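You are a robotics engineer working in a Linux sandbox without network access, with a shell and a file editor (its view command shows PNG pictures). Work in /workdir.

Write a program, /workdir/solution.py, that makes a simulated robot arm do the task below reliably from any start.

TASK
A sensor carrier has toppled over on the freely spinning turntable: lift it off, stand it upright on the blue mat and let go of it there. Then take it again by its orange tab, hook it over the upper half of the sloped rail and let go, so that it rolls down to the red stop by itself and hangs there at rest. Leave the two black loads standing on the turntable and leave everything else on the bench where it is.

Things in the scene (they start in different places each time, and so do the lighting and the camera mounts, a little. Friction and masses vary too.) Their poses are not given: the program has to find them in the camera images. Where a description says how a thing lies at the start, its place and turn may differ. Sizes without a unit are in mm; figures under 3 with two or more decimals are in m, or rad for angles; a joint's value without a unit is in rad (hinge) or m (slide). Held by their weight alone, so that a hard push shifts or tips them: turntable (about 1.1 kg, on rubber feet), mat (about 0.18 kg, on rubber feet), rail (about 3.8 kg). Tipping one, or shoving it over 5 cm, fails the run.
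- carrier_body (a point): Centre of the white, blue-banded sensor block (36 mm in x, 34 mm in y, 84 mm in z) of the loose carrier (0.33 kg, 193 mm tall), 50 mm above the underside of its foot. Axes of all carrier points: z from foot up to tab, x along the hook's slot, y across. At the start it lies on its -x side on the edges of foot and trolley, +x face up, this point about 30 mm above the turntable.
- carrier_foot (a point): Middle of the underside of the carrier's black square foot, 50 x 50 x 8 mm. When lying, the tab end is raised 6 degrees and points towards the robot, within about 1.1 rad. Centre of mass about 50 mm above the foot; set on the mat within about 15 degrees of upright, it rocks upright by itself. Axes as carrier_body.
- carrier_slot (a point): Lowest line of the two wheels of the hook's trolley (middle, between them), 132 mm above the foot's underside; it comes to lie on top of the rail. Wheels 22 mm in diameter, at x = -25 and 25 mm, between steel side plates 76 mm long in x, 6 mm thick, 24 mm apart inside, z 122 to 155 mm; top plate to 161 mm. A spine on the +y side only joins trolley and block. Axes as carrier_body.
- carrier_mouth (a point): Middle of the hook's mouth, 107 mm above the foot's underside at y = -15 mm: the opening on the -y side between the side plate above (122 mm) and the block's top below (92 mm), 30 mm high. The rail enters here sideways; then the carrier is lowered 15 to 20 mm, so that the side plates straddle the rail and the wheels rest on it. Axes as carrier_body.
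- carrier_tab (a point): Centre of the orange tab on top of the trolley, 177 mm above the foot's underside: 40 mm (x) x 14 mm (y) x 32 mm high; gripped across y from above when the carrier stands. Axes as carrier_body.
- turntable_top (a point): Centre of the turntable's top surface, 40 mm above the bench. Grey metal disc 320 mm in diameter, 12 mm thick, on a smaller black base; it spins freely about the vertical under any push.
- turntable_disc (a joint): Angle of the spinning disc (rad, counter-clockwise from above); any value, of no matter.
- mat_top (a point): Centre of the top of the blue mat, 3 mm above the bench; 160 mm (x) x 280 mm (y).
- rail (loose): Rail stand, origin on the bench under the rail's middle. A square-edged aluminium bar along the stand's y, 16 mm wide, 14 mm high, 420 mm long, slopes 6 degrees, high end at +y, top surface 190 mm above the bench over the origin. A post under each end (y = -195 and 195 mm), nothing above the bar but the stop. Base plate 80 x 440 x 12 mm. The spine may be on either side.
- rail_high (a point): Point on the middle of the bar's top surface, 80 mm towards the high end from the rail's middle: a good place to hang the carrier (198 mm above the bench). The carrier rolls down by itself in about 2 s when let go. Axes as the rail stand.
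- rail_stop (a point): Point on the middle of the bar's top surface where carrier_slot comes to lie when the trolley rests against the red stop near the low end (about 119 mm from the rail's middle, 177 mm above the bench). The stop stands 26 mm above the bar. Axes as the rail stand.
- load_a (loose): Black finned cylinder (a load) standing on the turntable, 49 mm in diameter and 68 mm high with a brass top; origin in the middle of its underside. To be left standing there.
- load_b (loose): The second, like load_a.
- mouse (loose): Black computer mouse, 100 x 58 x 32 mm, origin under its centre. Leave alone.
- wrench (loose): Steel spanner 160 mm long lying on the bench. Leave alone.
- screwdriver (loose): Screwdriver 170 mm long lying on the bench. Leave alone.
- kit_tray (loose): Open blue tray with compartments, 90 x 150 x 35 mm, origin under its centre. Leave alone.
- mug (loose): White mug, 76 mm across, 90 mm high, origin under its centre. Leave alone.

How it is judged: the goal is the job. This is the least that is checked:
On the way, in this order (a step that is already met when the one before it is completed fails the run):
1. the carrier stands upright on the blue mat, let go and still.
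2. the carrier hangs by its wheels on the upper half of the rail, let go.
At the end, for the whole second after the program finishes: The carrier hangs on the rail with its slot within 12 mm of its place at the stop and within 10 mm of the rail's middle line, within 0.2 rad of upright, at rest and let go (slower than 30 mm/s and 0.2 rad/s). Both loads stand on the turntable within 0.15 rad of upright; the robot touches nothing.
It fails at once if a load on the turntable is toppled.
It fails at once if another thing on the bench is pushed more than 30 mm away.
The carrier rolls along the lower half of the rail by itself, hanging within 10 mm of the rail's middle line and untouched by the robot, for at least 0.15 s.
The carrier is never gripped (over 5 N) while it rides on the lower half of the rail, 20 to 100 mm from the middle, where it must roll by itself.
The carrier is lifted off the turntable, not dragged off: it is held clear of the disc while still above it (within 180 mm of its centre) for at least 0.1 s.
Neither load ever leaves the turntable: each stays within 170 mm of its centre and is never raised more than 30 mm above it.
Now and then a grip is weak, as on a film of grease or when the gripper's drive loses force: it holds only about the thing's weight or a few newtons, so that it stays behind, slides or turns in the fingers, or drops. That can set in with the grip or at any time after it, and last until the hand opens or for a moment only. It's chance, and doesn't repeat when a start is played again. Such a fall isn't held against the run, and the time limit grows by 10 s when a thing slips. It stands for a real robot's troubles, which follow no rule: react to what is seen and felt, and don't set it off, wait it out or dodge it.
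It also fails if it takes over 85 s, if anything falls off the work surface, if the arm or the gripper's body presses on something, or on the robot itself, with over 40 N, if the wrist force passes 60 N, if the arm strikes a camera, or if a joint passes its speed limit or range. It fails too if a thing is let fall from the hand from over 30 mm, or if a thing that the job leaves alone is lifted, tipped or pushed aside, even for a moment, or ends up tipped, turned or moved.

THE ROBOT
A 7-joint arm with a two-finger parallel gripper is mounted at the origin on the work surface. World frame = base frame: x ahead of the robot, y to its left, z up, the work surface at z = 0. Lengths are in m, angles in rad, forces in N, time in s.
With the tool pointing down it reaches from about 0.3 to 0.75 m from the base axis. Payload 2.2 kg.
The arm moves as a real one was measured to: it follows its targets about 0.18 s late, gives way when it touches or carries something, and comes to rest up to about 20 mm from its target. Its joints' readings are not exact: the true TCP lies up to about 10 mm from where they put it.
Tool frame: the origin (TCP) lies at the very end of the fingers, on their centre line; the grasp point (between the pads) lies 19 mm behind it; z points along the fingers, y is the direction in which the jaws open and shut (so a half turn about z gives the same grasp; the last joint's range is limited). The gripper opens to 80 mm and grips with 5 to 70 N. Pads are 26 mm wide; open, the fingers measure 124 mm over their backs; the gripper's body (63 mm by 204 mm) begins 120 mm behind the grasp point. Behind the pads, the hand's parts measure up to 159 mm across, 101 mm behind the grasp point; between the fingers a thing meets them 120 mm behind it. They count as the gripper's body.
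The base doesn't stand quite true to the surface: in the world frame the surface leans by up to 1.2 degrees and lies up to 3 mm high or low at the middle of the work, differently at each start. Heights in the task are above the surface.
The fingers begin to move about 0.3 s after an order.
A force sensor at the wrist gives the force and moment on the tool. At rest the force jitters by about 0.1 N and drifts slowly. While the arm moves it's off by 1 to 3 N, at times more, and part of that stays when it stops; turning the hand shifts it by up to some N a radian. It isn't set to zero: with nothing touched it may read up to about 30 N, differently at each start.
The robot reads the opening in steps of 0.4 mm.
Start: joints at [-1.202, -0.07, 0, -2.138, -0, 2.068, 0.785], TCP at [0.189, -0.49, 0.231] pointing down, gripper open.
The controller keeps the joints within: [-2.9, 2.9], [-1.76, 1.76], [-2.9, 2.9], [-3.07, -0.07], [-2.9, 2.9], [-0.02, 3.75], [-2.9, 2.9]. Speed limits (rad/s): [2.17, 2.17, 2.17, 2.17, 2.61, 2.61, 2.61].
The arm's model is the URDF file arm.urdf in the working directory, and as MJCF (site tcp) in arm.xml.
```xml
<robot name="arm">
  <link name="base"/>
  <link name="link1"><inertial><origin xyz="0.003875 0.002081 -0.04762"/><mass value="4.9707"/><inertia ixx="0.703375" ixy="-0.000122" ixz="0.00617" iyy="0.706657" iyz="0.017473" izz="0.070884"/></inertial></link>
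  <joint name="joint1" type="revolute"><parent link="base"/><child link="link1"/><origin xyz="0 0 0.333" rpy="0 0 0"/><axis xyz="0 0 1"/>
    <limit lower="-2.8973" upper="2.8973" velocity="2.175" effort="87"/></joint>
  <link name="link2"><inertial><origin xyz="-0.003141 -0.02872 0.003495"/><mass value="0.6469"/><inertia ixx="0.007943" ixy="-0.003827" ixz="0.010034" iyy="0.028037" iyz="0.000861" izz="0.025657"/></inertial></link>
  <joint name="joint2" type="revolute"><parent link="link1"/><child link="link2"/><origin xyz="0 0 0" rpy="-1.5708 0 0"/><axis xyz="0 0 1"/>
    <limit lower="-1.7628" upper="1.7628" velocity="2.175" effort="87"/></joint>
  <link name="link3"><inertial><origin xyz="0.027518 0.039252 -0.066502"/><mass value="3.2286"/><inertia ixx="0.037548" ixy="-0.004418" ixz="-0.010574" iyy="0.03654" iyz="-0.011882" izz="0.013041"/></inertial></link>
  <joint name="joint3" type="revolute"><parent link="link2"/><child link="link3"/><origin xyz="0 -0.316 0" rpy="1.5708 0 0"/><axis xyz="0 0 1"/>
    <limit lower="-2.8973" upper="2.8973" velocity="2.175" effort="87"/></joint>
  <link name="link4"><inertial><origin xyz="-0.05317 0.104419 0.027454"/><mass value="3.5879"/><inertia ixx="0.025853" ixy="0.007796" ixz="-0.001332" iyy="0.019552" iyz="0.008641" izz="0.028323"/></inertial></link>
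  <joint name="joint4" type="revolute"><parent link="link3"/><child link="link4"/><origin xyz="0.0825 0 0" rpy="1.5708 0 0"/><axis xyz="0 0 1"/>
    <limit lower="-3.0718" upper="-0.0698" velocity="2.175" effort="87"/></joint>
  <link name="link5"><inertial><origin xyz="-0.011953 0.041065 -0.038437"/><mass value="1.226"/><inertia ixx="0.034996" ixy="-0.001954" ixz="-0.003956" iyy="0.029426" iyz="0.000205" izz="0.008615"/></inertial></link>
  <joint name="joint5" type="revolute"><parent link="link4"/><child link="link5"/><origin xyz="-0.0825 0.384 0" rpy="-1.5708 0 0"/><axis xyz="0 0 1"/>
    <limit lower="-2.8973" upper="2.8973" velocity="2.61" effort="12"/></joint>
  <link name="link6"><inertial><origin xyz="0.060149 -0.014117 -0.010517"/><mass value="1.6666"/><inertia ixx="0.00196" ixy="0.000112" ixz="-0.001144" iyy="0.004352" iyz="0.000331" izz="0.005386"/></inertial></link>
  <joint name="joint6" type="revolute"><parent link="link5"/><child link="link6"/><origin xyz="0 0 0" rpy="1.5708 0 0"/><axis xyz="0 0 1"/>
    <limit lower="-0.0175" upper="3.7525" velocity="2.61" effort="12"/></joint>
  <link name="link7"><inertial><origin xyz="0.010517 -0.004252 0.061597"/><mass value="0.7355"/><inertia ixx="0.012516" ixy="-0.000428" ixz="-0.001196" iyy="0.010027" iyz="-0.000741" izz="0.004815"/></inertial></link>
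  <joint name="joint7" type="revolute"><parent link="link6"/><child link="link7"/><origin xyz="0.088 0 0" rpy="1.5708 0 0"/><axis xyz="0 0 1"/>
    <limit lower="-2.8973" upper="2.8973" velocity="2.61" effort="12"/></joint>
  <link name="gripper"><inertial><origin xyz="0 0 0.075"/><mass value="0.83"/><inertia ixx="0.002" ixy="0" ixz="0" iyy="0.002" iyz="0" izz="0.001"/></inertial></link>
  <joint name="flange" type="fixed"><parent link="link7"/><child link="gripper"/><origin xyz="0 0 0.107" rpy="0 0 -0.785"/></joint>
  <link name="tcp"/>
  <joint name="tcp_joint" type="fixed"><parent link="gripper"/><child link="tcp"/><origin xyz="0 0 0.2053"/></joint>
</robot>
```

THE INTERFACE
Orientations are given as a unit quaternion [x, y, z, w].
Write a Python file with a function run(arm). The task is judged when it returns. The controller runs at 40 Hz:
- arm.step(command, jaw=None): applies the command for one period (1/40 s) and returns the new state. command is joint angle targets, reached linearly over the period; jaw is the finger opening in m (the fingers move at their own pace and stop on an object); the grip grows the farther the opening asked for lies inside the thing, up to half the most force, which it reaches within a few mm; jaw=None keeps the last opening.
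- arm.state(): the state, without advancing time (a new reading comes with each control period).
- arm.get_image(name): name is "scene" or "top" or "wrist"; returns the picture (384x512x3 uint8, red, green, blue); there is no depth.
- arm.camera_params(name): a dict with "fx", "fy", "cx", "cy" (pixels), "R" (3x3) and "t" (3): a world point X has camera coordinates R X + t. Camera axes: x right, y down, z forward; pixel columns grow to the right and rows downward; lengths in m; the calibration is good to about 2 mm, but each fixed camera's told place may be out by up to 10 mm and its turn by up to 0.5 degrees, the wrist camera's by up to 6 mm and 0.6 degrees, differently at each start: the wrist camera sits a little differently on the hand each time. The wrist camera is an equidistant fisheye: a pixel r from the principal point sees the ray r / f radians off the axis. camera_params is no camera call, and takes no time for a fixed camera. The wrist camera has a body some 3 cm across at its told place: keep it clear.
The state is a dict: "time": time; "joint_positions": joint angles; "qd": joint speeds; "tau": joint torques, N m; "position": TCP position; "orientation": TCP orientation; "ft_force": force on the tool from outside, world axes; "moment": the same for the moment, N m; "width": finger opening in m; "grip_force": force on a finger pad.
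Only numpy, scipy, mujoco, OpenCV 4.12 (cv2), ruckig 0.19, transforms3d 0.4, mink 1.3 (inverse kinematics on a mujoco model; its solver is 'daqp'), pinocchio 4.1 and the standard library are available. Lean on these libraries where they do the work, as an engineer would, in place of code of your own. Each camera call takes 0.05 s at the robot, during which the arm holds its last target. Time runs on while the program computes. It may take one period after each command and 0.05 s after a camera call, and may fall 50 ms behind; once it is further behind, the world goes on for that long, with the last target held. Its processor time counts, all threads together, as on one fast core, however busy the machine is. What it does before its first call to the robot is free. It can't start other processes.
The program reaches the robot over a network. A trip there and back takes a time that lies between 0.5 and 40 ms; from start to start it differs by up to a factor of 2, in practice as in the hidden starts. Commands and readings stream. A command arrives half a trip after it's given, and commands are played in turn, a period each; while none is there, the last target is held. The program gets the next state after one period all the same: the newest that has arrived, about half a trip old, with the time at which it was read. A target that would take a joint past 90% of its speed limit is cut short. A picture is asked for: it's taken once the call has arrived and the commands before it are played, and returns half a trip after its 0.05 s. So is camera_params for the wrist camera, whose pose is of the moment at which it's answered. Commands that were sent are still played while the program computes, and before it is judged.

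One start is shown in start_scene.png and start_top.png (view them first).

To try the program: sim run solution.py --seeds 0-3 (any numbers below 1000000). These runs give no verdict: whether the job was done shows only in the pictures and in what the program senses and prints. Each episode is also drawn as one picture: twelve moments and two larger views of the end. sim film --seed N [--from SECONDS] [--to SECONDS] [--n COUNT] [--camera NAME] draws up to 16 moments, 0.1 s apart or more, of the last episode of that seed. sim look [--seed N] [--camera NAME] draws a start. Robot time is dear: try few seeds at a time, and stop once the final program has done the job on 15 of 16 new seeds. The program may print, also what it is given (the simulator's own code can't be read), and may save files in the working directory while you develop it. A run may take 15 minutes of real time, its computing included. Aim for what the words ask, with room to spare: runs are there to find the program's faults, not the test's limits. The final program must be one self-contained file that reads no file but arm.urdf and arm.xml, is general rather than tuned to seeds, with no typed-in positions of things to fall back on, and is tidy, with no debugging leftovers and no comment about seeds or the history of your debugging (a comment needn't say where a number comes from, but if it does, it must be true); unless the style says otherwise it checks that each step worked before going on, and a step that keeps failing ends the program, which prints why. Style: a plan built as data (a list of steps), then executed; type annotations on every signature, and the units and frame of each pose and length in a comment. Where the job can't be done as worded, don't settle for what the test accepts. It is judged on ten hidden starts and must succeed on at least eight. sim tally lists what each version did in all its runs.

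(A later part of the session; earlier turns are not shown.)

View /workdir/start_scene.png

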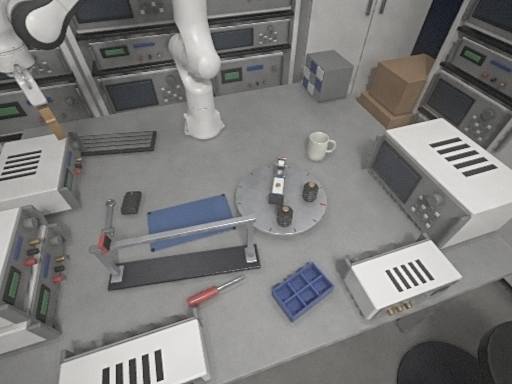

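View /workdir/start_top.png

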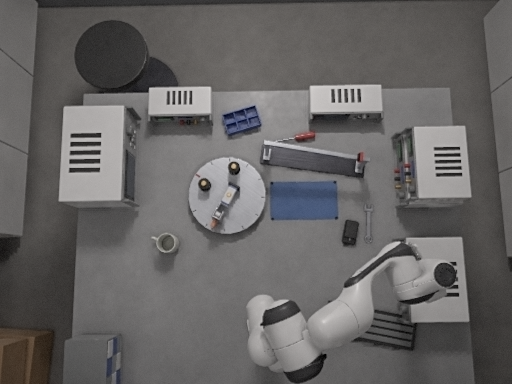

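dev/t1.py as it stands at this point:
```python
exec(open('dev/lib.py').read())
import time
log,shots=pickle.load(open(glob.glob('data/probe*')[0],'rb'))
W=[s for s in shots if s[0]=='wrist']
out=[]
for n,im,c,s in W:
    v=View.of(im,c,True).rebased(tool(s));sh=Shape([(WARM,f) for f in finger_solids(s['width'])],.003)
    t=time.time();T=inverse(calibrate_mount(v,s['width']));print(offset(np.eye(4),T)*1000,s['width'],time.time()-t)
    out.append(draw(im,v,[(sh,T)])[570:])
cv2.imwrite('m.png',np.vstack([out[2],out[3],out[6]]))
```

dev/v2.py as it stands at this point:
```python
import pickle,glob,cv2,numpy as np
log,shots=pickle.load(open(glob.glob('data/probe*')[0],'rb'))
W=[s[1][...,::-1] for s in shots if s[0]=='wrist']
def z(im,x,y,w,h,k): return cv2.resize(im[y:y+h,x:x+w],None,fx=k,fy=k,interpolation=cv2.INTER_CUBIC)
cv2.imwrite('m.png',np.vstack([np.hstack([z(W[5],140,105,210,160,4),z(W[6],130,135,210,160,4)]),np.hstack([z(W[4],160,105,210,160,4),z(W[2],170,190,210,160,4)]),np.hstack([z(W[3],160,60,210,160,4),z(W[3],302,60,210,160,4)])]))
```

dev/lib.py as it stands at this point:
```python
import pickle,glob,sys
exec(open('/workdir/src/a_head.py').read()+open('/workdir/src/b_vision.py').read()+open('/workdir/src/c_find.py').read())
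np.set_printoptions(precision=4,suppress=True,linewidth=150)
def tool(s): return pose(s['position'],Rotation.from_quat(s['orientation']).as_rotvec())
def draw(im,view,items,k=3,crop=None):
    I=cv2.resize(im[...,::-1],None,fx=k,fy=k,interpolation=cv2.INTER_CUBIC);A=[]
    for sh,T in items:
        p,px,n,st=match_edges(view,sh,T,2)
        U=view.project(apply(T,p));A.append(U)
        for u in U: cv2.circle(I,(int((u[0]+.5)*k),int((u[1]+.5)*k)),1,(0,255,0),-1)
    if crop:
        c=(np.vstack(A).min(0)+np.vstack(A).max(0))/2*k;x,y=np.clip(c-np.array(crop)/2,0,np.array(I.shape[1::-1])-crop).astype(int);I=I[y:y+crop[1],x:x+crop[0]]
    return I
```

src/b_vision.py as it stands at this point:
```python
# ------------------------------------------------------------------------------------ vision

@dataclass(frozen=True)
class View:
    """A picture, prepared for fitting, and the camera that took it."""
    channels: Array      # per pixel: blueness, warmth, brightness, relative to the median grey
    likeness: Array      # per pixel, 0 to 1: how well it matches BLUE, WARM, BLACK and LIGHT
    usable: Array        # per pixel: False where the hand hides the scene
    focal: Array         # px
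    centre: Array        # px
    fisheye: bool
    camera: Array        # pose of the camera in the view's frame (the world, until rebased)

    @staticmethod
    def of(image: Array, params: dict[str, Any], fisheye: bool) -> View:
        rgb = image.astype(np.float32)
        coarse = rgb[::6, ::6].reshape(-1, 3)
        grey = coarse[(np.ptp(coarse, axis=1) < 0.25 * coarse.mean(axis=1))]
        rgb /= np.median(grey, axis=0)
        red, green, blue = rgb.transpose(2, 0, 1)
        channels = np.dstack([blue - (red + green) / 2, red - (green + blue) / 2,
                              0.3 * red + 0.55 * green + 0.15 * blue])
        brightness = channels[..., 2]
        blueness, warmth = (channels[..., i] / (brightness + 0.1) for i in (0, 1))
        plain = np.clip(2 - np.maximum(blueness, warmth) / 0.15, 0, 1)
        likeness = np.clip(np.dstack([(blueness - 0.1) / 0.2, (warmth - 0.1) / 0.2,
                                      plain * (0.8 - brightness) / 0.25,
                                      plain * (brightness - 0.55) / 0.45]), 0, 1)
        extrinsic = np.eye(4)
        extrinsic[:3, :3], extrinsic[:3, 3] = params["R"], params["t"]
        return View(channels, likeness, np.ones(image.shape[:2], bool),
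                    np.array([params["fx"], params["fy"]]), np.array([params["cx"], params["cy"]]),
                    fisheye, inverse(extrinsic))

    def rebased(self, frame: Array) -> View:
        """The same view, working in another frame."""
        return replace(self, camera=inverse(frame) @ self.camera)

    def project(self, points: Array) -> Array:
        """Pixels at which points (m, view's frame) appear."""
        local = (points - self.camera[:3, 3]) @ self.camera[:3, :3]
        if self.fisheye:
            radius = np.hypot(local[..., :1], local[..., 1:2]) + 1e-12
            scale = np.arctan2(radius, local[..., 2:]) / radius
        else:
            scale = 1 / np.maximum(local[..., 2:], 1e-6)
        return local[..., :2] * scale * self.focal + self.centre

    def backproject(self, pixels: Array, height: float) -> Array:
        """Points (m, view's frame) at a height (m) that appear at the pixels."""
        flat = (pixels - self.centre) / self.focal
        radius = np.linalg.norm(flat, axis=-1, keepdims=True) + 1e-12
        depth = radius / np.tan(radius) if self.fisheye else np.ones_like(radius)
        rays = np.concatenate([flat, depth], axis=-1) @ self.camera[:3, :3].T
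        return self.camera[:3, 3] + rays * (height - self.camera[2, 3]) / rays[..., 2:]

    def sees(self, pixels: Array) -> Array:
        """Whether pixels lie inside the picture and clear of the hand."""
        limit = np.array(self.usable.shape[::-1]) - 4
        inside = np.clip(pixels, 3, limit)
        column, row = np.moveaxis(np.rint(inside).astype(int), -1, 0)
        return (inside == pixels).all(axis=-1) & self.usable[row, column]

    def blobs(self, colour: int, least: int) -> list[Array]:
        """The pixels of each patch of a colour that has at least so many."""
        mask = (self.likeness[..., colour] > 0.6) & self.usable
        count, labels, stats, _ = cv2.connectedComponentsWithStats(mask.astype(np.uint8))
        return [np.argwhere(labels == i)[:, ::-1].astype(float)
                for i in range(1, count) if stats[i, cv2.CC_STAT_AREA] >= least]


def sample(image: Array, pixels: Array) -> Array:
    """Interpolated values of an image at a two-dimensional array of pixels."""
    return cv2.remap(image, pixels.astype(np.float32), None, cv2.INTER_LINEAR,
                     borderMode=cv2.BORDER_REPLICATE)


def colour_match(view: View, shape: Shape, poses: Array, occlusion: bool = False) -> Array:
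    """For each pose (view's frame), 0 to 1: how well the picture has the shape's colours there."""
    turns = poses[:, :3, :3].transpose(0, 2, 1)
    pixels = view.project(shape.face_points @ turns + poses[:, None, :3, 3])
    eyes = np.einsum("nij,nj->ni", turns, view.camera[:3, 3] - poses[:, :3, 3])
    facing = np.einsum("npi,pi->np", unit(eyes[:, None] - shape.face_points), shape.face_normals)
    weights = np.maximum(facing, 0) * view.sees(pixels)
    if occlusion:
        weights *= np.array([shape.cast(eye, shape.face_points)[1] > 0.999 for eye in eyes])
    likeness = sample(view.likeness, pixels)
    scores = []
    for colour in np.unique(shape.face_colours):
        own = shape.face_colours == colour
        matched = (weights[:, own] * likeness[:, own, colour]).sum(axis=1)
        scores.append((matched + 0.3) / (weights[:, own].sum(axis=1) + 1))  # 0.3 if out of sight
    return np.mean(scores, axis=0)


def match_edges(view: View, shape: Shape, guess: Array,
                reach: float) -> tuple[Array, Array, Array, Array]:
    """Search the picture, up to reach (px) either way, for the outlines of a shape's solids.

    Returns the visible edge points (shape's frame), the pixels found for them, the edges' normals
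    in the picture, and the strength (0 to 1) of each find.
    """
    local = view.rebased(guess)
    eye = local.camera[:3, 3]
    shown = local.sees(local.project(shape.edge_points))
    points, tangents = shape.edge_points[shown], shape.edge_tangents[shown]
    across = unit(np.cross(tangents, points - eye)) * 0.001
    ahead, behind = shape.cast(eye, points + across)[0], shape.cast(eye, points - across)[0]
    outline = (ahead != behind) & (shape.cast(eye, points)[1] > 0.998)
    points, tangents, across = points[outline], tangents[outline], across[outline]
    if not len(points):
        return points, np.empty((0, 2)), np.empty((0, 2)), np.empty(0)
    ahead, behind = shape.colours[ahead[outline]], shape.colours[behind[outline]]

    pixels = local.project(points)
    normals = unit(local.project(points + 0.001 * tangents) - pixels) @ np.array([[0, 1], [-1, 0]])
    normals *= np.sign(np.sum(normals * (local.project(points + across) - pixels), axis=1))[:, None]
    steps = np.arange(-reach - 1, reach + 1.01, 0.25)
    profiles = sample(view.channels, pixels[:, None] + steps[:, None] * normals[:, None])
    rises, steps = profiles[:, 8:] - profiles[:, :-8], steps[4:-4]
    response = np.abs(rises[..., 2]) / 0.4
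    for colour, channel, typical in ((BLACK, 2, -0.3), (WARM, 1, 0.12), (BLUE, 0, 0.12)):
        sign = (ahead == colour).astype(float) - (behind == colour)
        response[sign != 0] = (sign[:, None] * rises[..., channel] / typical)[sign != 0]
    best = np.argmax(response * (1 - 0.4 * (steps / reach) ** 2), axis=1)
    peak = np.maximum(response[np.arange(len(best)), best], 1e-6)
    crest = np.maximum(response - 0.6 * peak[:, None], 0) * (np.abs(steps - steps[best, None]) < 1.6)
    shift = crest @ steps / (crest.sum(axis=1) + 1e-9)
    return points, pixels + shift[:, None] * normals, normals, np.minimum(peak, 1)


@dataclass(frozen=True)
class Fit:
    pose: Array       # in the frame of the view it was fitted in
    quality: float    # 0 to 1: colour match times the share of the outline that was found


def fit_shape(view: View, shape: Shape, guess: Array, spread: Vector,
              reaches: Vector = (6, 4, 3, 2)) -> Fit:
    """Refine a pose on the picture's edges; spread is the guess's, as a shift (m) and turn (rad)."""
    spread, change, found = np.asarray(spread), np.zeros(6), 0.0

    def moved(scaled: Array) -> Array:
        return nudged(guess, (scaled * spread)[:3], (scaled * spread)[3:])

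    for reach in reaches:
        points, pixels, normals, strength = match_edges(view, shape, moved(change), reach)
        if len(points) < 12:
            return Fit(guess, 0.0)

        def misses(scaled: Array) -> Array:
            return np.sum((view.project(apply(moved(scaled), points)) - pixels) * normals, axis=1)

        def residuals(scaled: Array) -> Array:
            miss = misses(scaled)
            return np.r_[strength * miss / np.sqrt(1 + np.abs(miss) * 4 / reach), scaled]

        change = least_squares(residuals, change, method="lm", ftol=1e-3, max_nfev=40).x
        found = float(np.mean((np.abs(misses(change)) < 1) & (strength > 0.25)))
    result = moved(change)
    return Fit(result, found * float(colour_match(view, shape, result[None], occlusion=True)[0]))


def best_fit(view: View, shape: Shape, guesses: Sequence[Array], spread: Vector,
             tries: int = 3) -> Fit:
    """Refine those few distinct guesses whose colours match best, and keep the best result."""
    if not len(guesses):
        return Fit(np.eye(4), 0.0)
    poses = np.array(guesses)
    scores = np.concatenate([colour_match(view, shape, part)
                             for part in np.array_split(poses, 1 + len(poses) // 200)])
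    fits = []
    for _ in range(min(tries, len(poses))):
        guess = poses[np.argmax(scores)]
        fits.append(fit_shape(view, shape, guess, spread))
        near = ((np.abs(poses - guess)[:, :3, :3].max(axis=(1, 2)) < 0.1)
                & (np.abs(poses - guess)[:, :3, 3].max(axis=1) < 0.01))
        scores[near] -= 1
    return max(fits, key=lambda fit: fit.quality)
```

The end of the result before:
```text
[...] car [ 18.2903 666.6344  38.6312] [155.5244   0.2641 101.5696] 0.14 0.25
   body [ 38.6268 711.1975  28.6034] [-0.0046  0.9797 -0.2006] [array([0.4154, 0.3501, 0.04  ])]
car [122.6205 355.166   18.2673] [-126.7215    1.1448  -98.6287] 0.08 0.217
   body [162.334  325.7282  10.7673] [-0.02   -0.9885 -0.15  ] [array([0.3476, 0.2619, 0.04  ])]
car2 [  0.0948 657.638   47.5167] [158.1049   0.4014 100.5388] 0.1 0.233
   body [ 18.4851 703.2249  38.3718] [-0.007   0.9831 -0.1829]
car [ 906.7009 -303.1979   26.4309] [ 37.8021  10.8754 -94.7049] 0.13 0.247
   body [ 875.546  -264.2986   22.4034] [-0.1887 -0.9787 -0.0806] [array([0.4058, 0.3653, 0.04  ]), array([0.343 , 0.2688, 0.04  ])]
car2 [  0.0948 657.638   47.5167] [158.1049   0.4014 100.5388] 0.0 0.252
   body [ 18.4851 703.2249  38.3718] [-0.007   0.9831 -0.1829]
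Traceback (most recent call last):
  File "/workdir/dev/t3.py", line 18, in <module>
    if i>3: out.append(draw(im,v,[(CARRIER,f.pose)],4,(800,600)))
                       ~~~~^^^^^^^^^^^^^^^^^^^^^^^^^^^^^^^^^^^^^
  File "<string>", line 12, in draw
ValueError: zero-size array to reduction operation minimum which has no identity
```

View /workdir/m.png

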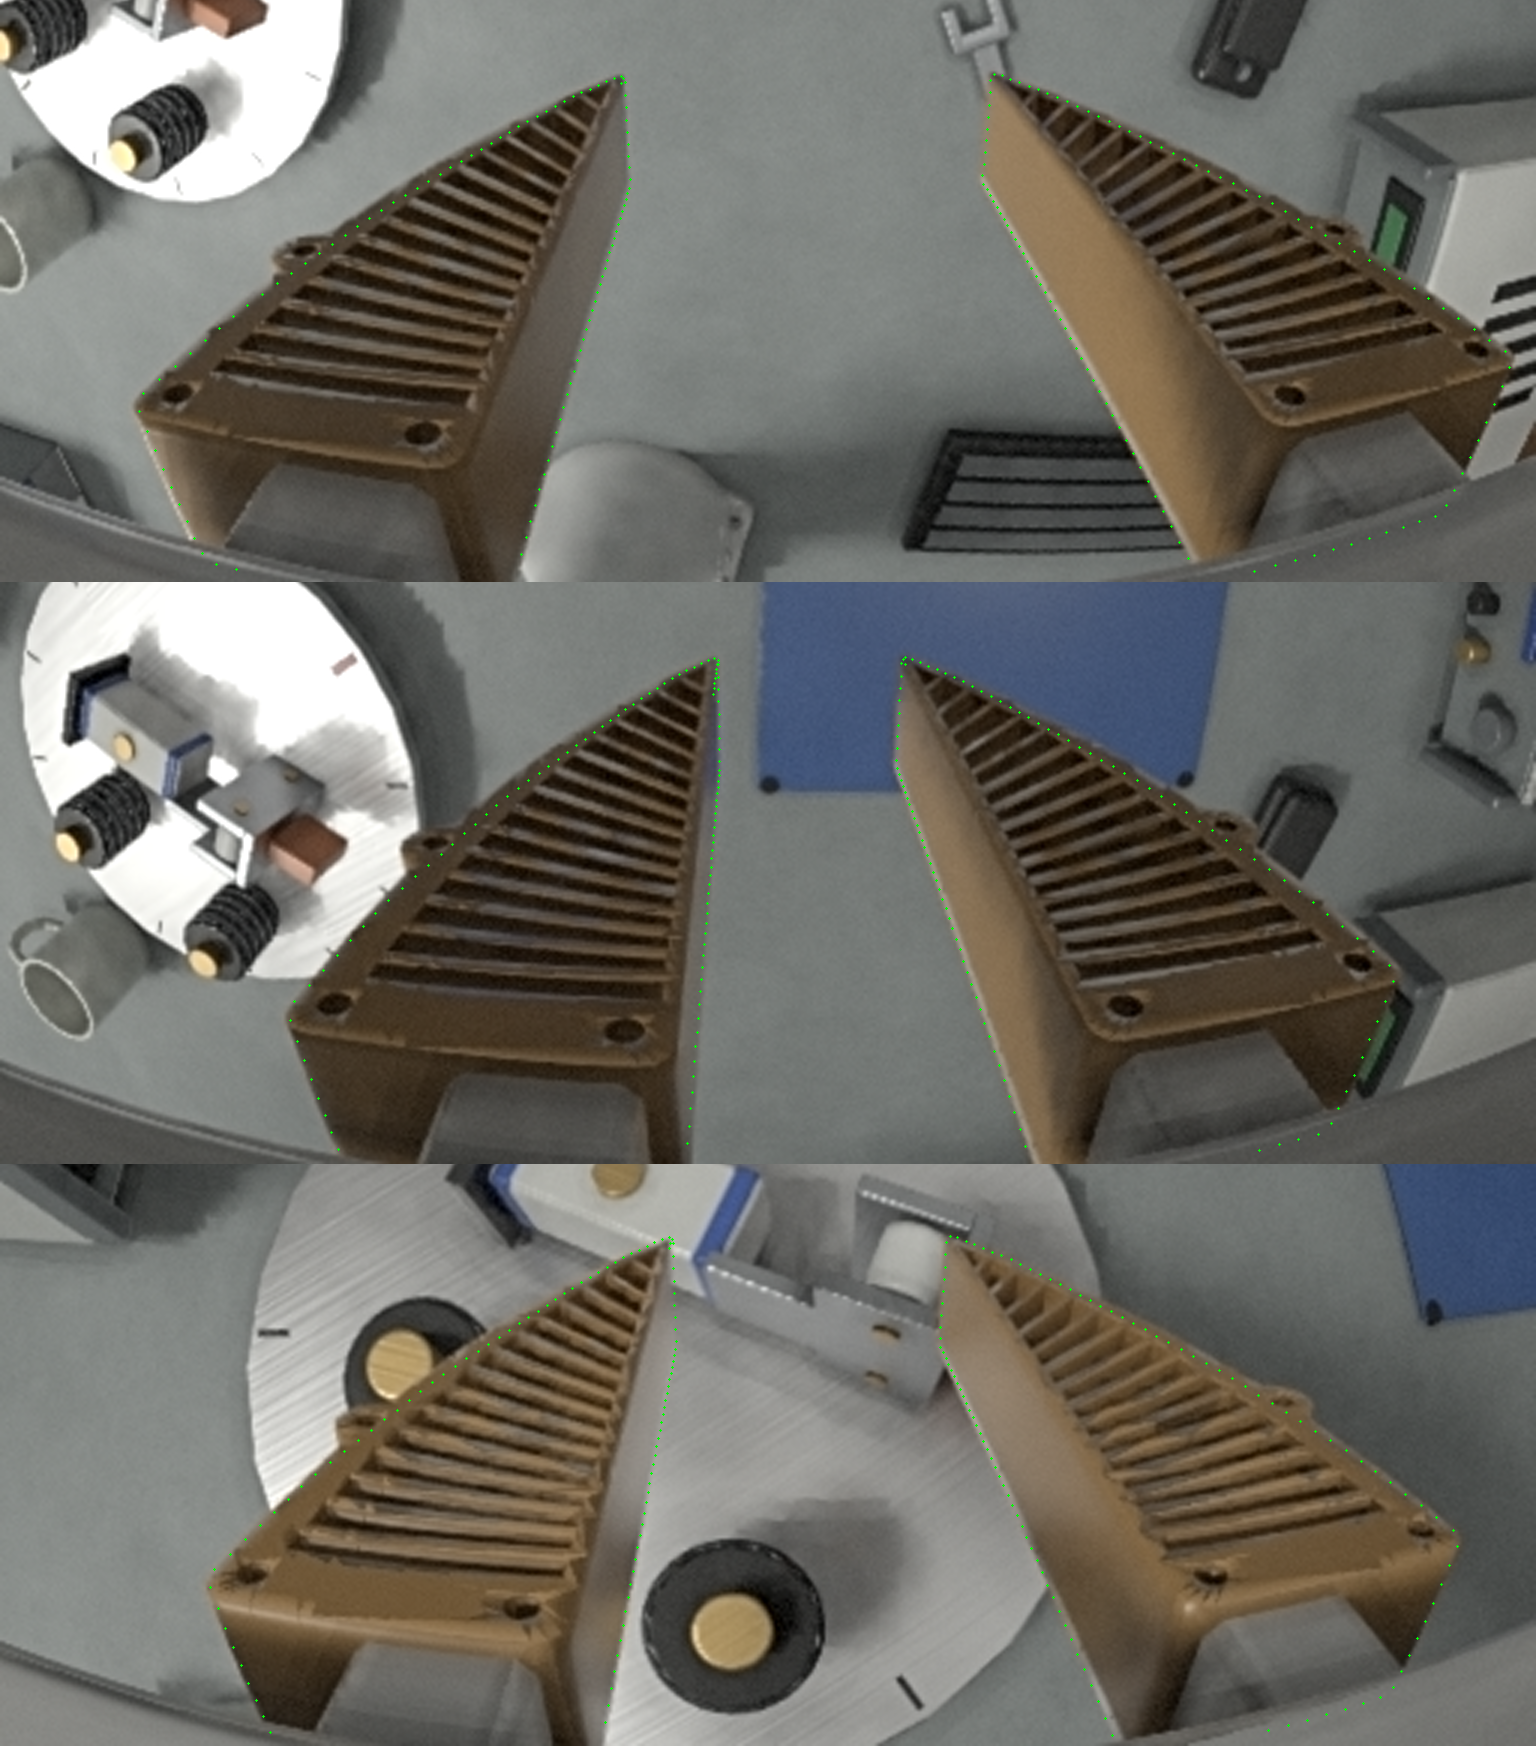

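```bash
cd /workdir; cat > dev/t4.py <<'E'
exec(open('dev/lib.py').read())
log,shots=pickle.load(open(glob.glob('data/probe*')[0],'rb'))
W=[s for s in shots if s[0]=='wrist']
n,im,c,s=W[2];M=calibrate_mount(View.of(im,c,True).rebased(tool(s)),s['width'])
def wv(i):
    n,im,c,s=W[i];v=View.of(im,c,True).rebased(tool(s));v=replace(v,camera=M@v.camera);return replace(v,usable=hand_mask(v,s['width'])).rebased(inverse(tool(s)))
v=wv(4)
print([(b.mean(0),len(b)) for b in v.blobs(WARM,25)])
rest=resting_poses()[1];print(rest)
tab=v.backproject(np.array([322,208.]),.04+apply(rest,TAB)[2])
G=[pinned(t@rest,TAB,tab) for t in headings(360)];sc=colour_match(v,CARRIER,np.array(G));print(sc.argmax(),sc.max(),sc[sc.argmax()-5:sc.argmax()+6])
T=G[sc.argmax()];out=[]
for i in (4,5,6,7):
    v=wv(i);f=fit_shape(v,CARRIER,T,[.01]*3+[.05]*3,(8,6,4,3,2));print(apply(f.pose,BODY)*1000,f.pose[2,:3],f.quality);T=f.pose
    out.append(draw(W[i][1],v,[(CARRIER,f.pose)],5,(950,800)))
cv2.imwrite('m.png',np.vstack([np.hstack(out[i:i+2]) for i in (0,2)]))
v=wv(3);f=fit_shape(v,RAIL,pose([.69,-.215,0],[0,0,-.025]),ON_BENCH,(12,8,6,4,3,2));print(f);cv2.imwrite('m2.png',draw(W[3][1],v,[(RAIL,f.pose)],4)[200:700])
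E
python dev/t4.py
```

View /workdir/m.png

View /workdir/m2.png

```text
[(array([505.8509,  10.114 ]), 114), (array([326.9157, 123.8313]), 83), (array([219.7054, 158.0698]), 129), (array([321.1365, 207.0857]), 315), (array([170.9624, 216.558 ]), 319), (array([ 10.4308, 321.1687]), 1381), (array([191.3125, 277.75  ]), 32), (array([184.3455, 284.2   ]), 55)]
[[ 0.1045  0.     -0.9945  0.    ]
 [ 0.      1.      0.      0.    ]
 [ 0.9945  0.      0.1045  0.025 ]
 [ 0.      0.      0.      1.    ]]
94 0.4608222502958091 [0.4214 0.4262 0.4249 0.4034 0.4354 0.4608 0.4321 0.3898 0.3778 0.3653 0.3758]
[414.6539 298.1647  59.1975] [0.9988 0.0466 0.0136] 0.10036419952466899
[416.7758 298.0058  52.3228] [0.9988 0.0487 0.0028] 0.0633928100232724
[424.5662 296.6765  53.1259] [0.9994 0.0305 0.0142] 0.017783003140172733
[419.4751 294.4543  49.4642] [0.9993 0.0304 0.0235] 0.05673365095466252
Fit(pose=array([[ 1.    ,  0.0073, -0.0065,  0.6911],
       [-0.0073,  0.9999, -0.0076, -0.2165],
       [ 0.0065,  0.0076,  1.    ,  0.0058],
       [ 0.    ,  0.    ,  0.    ,  1.    ]]), quality=0.5028308559864644)
```

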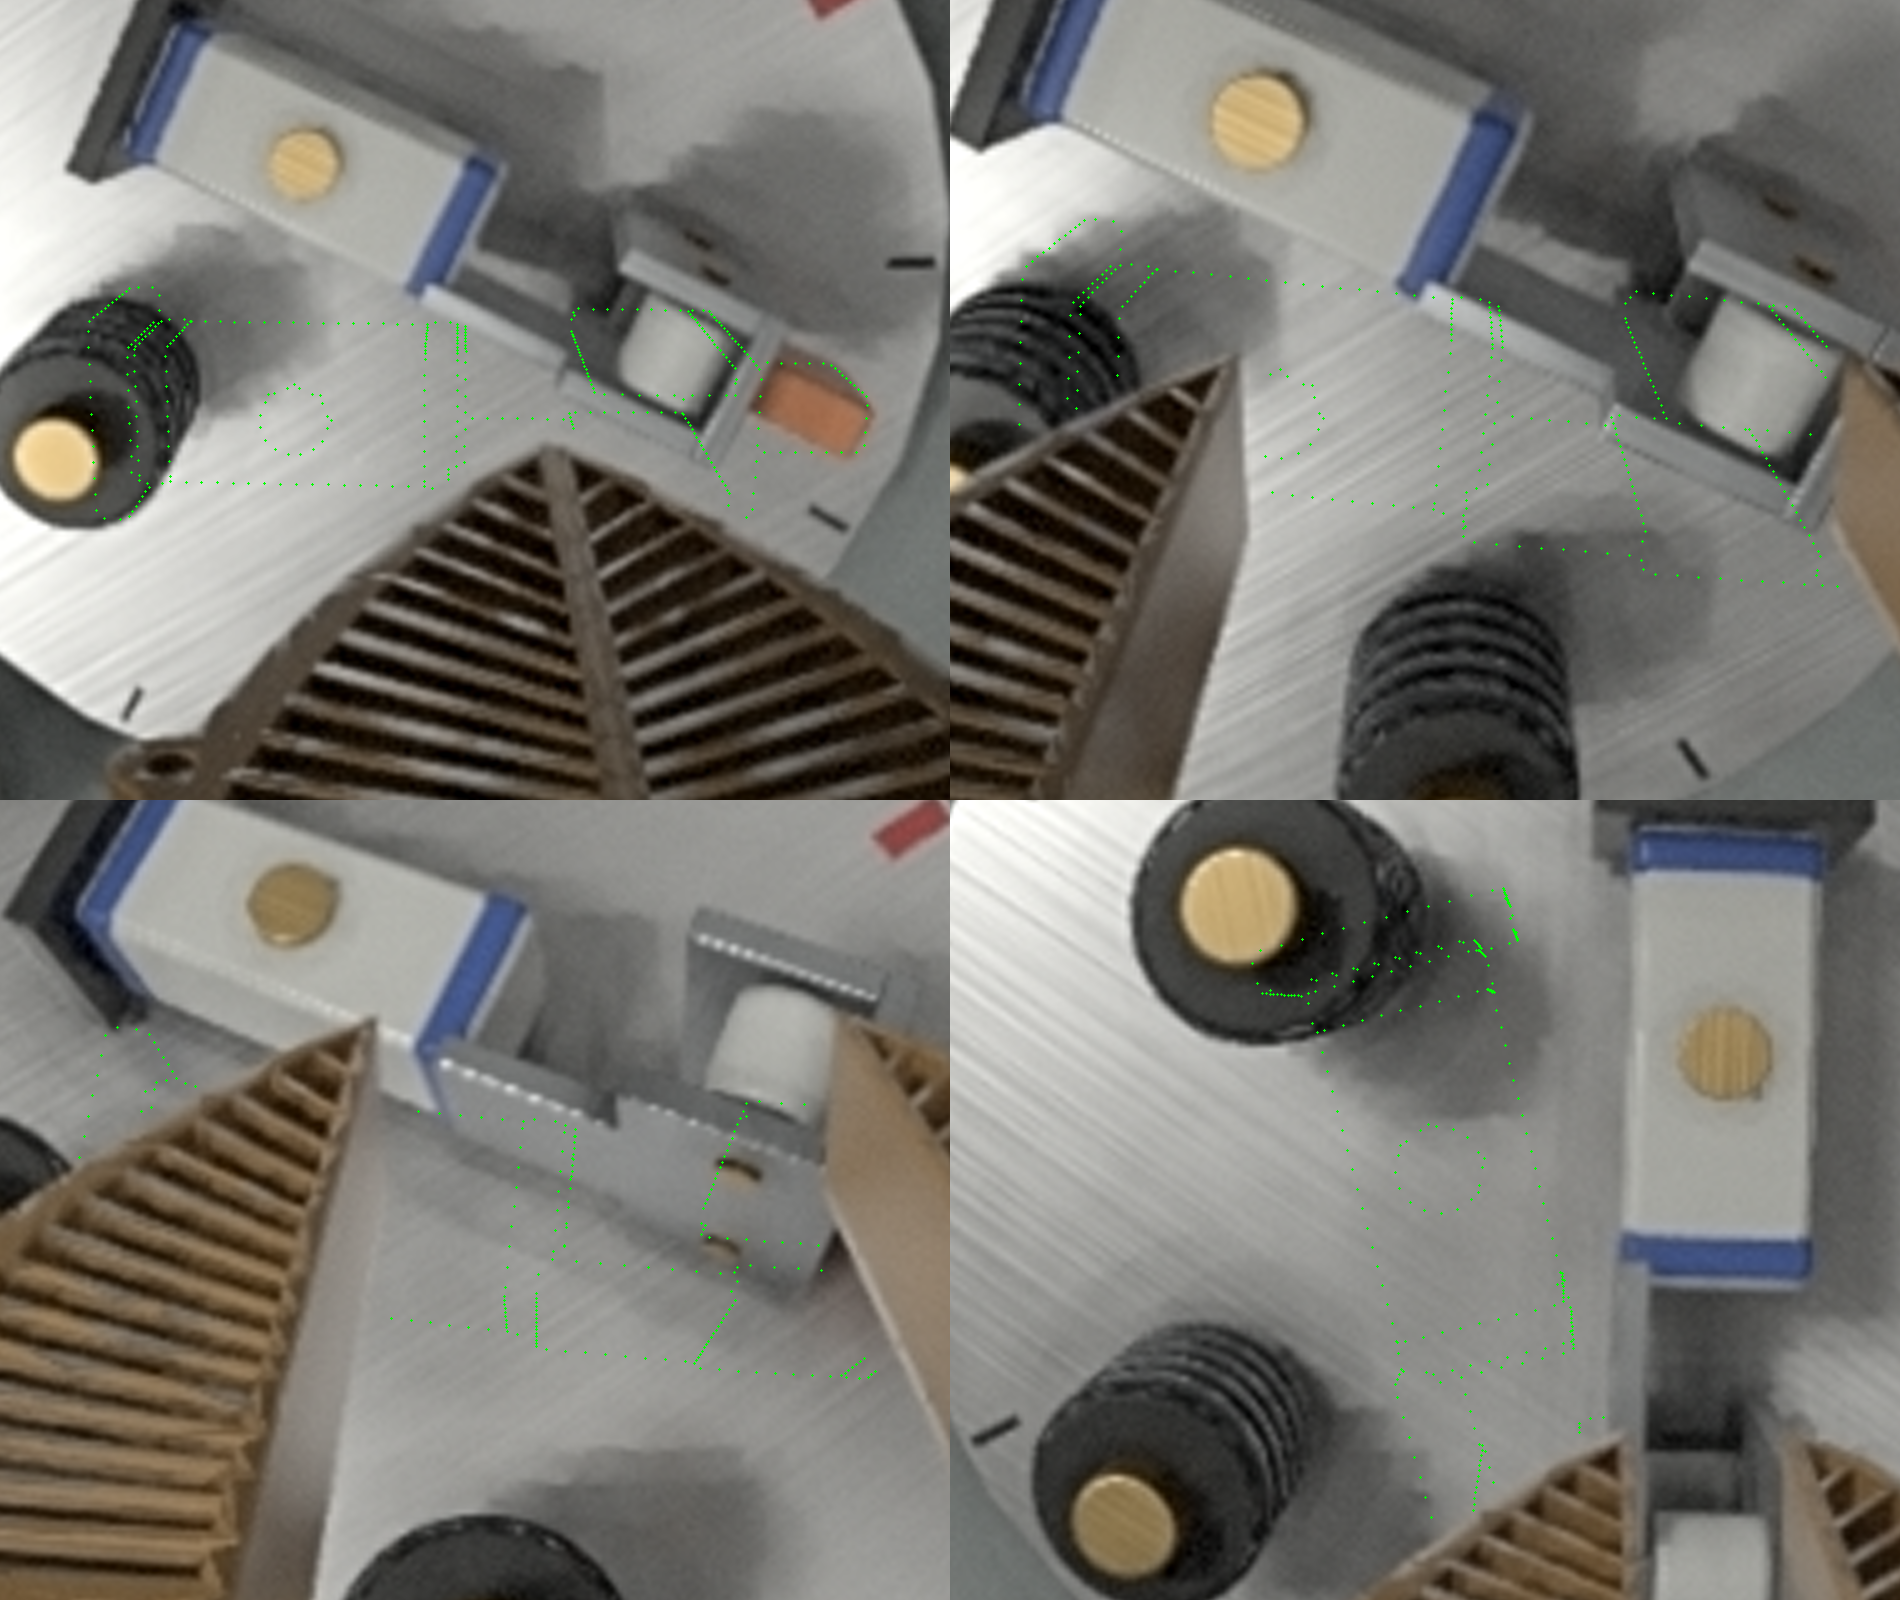

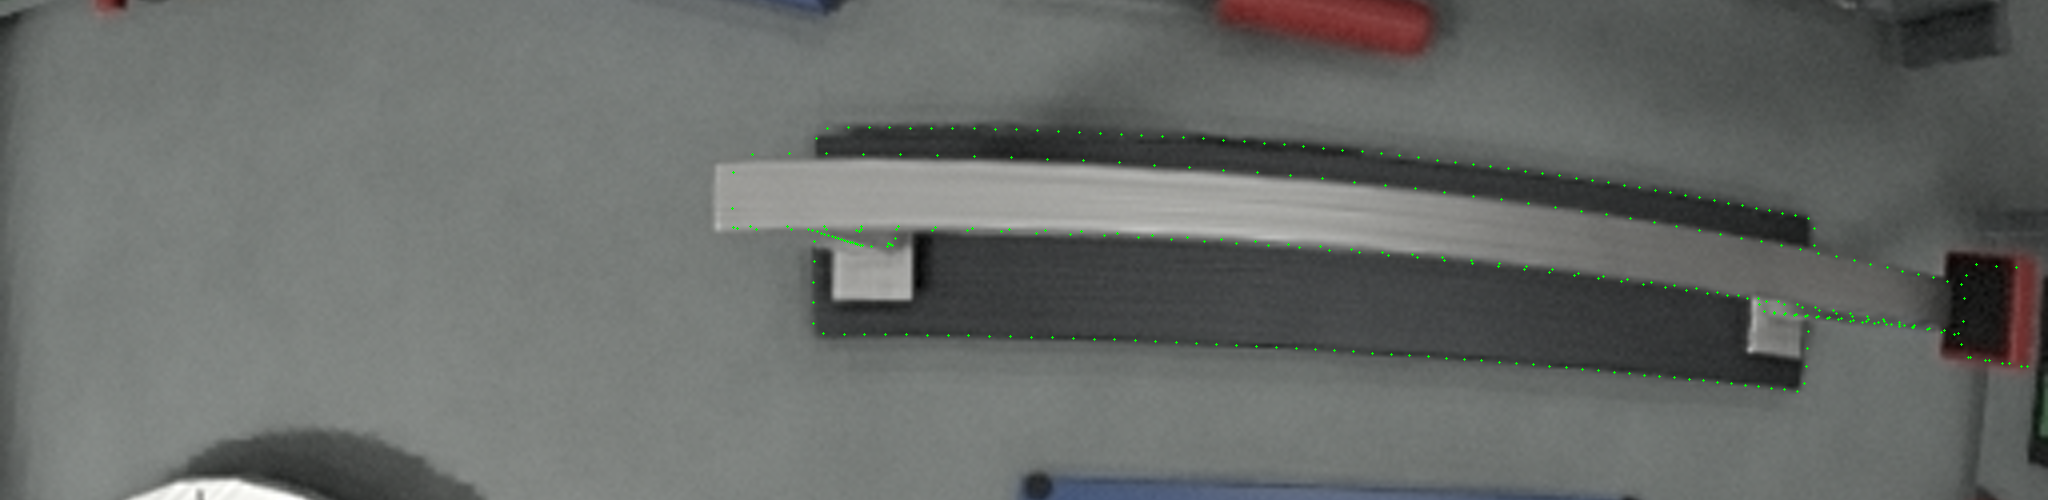

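```bash
cd /workdir; python - <<'E'
s=open('src/b_vision.py').read()
s=s.replace('''             tries: int = 3) -> Fit:
    """Refine those few distinct guesses whose colours match best, and keep the best result."""
''','''             tries: int = 3, slack: int = 1) -> Fit:
    """Refine those few distinct guesses whose colours match best, and keep the best result.

    A guess may be out by about slack (px).
    """
''')
s=s.replace('''    scores = np.concatenate([colour_match(view, shape, part)
''','''    grown = cv2.dilate(view.likeness, np.ones((2 * slack - 1,) * 2, np.uint8))
    lenient = replace(view, likeness=cv2.blur(grown, (2 * slack - 1,) * 2))
    scores = np.concatenate([colour_match(lenient, shape, part)
''')
s=s.replace("fit_shape(view, shape, guess, spread))","fit_shape(view, shape, guess, spread, (4 + slack, 6, 4, 3, 2)))")
open('src/b_vision.py','w').write(s)
s=open('src/c_find.py').read()
s=s.replace("tries=8)","tries=8, slack=6)")
open('src/c_find.py','w').write(s)
s=open('dev/t4.py').read()
s=s.replace("T=G[sc.argmax()];out=[]","T=find_carrier(v,np.array([.444,.28,.04])).pose;out=[]")
open('dev/t4.py','w').write(s)
E
python dev/t4.py
```

View /workdir/m.png

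```text
[(array([505.8509,  10.114 ]), 114), (array([326.9157, 123.8313]), 83), (array([219.7054, 158.0698]), 129), (array([321.1365, 207.0857]), 315), (array([170.9624, 216.558 ]), 319), (array([ 10.4308, 321.1687]), 1381), (array([191.3125, 277.75  ]), 32), (array([184.3455, 284.2   ]), 55)]
[[ 0.1045  0.     -0.9945  0.    ]
 [ 0.      1.      0.      0.    ]
 [ 0.9945  0.      0.1045  0.025 ]
 [ 0.      0.      0.      1.    ]]
94 0.4608222502958091 [0.4214 0.4262 0.4249 0.4034 0.4354 0.4608 0.4321 0.3898 0.3778 0.3653 0.3758]
[478.9221 295.437   71.8387] [-0.9951 -0.0904 -0.0408] 0.4045343403612502
[475.0786 298.8191  70.8463] [-0.9889 -0.1466 -0.0226] 0.33950778436393136
[465.7472 301.4765  85.9915] [-0.9927  0.0242  0.118 ] 0.2220048361869993
[463.6662 299.8521  78.643 ] [-0.9586 -0.138   0.249 ] 0.09304629248950343
Fit(pose=array([[ 1.    ,  0.0073, -0.0065,  0.6911],
       [-0.0073,  0.9999, -0.0076, -0.2165],
       [ 0.0065,  0.0076,  1.    ,  0.0058],
       [ 0.    ,  0.    ,  0.    ,  1.    ]]), quality=0.5028308559864644)
```

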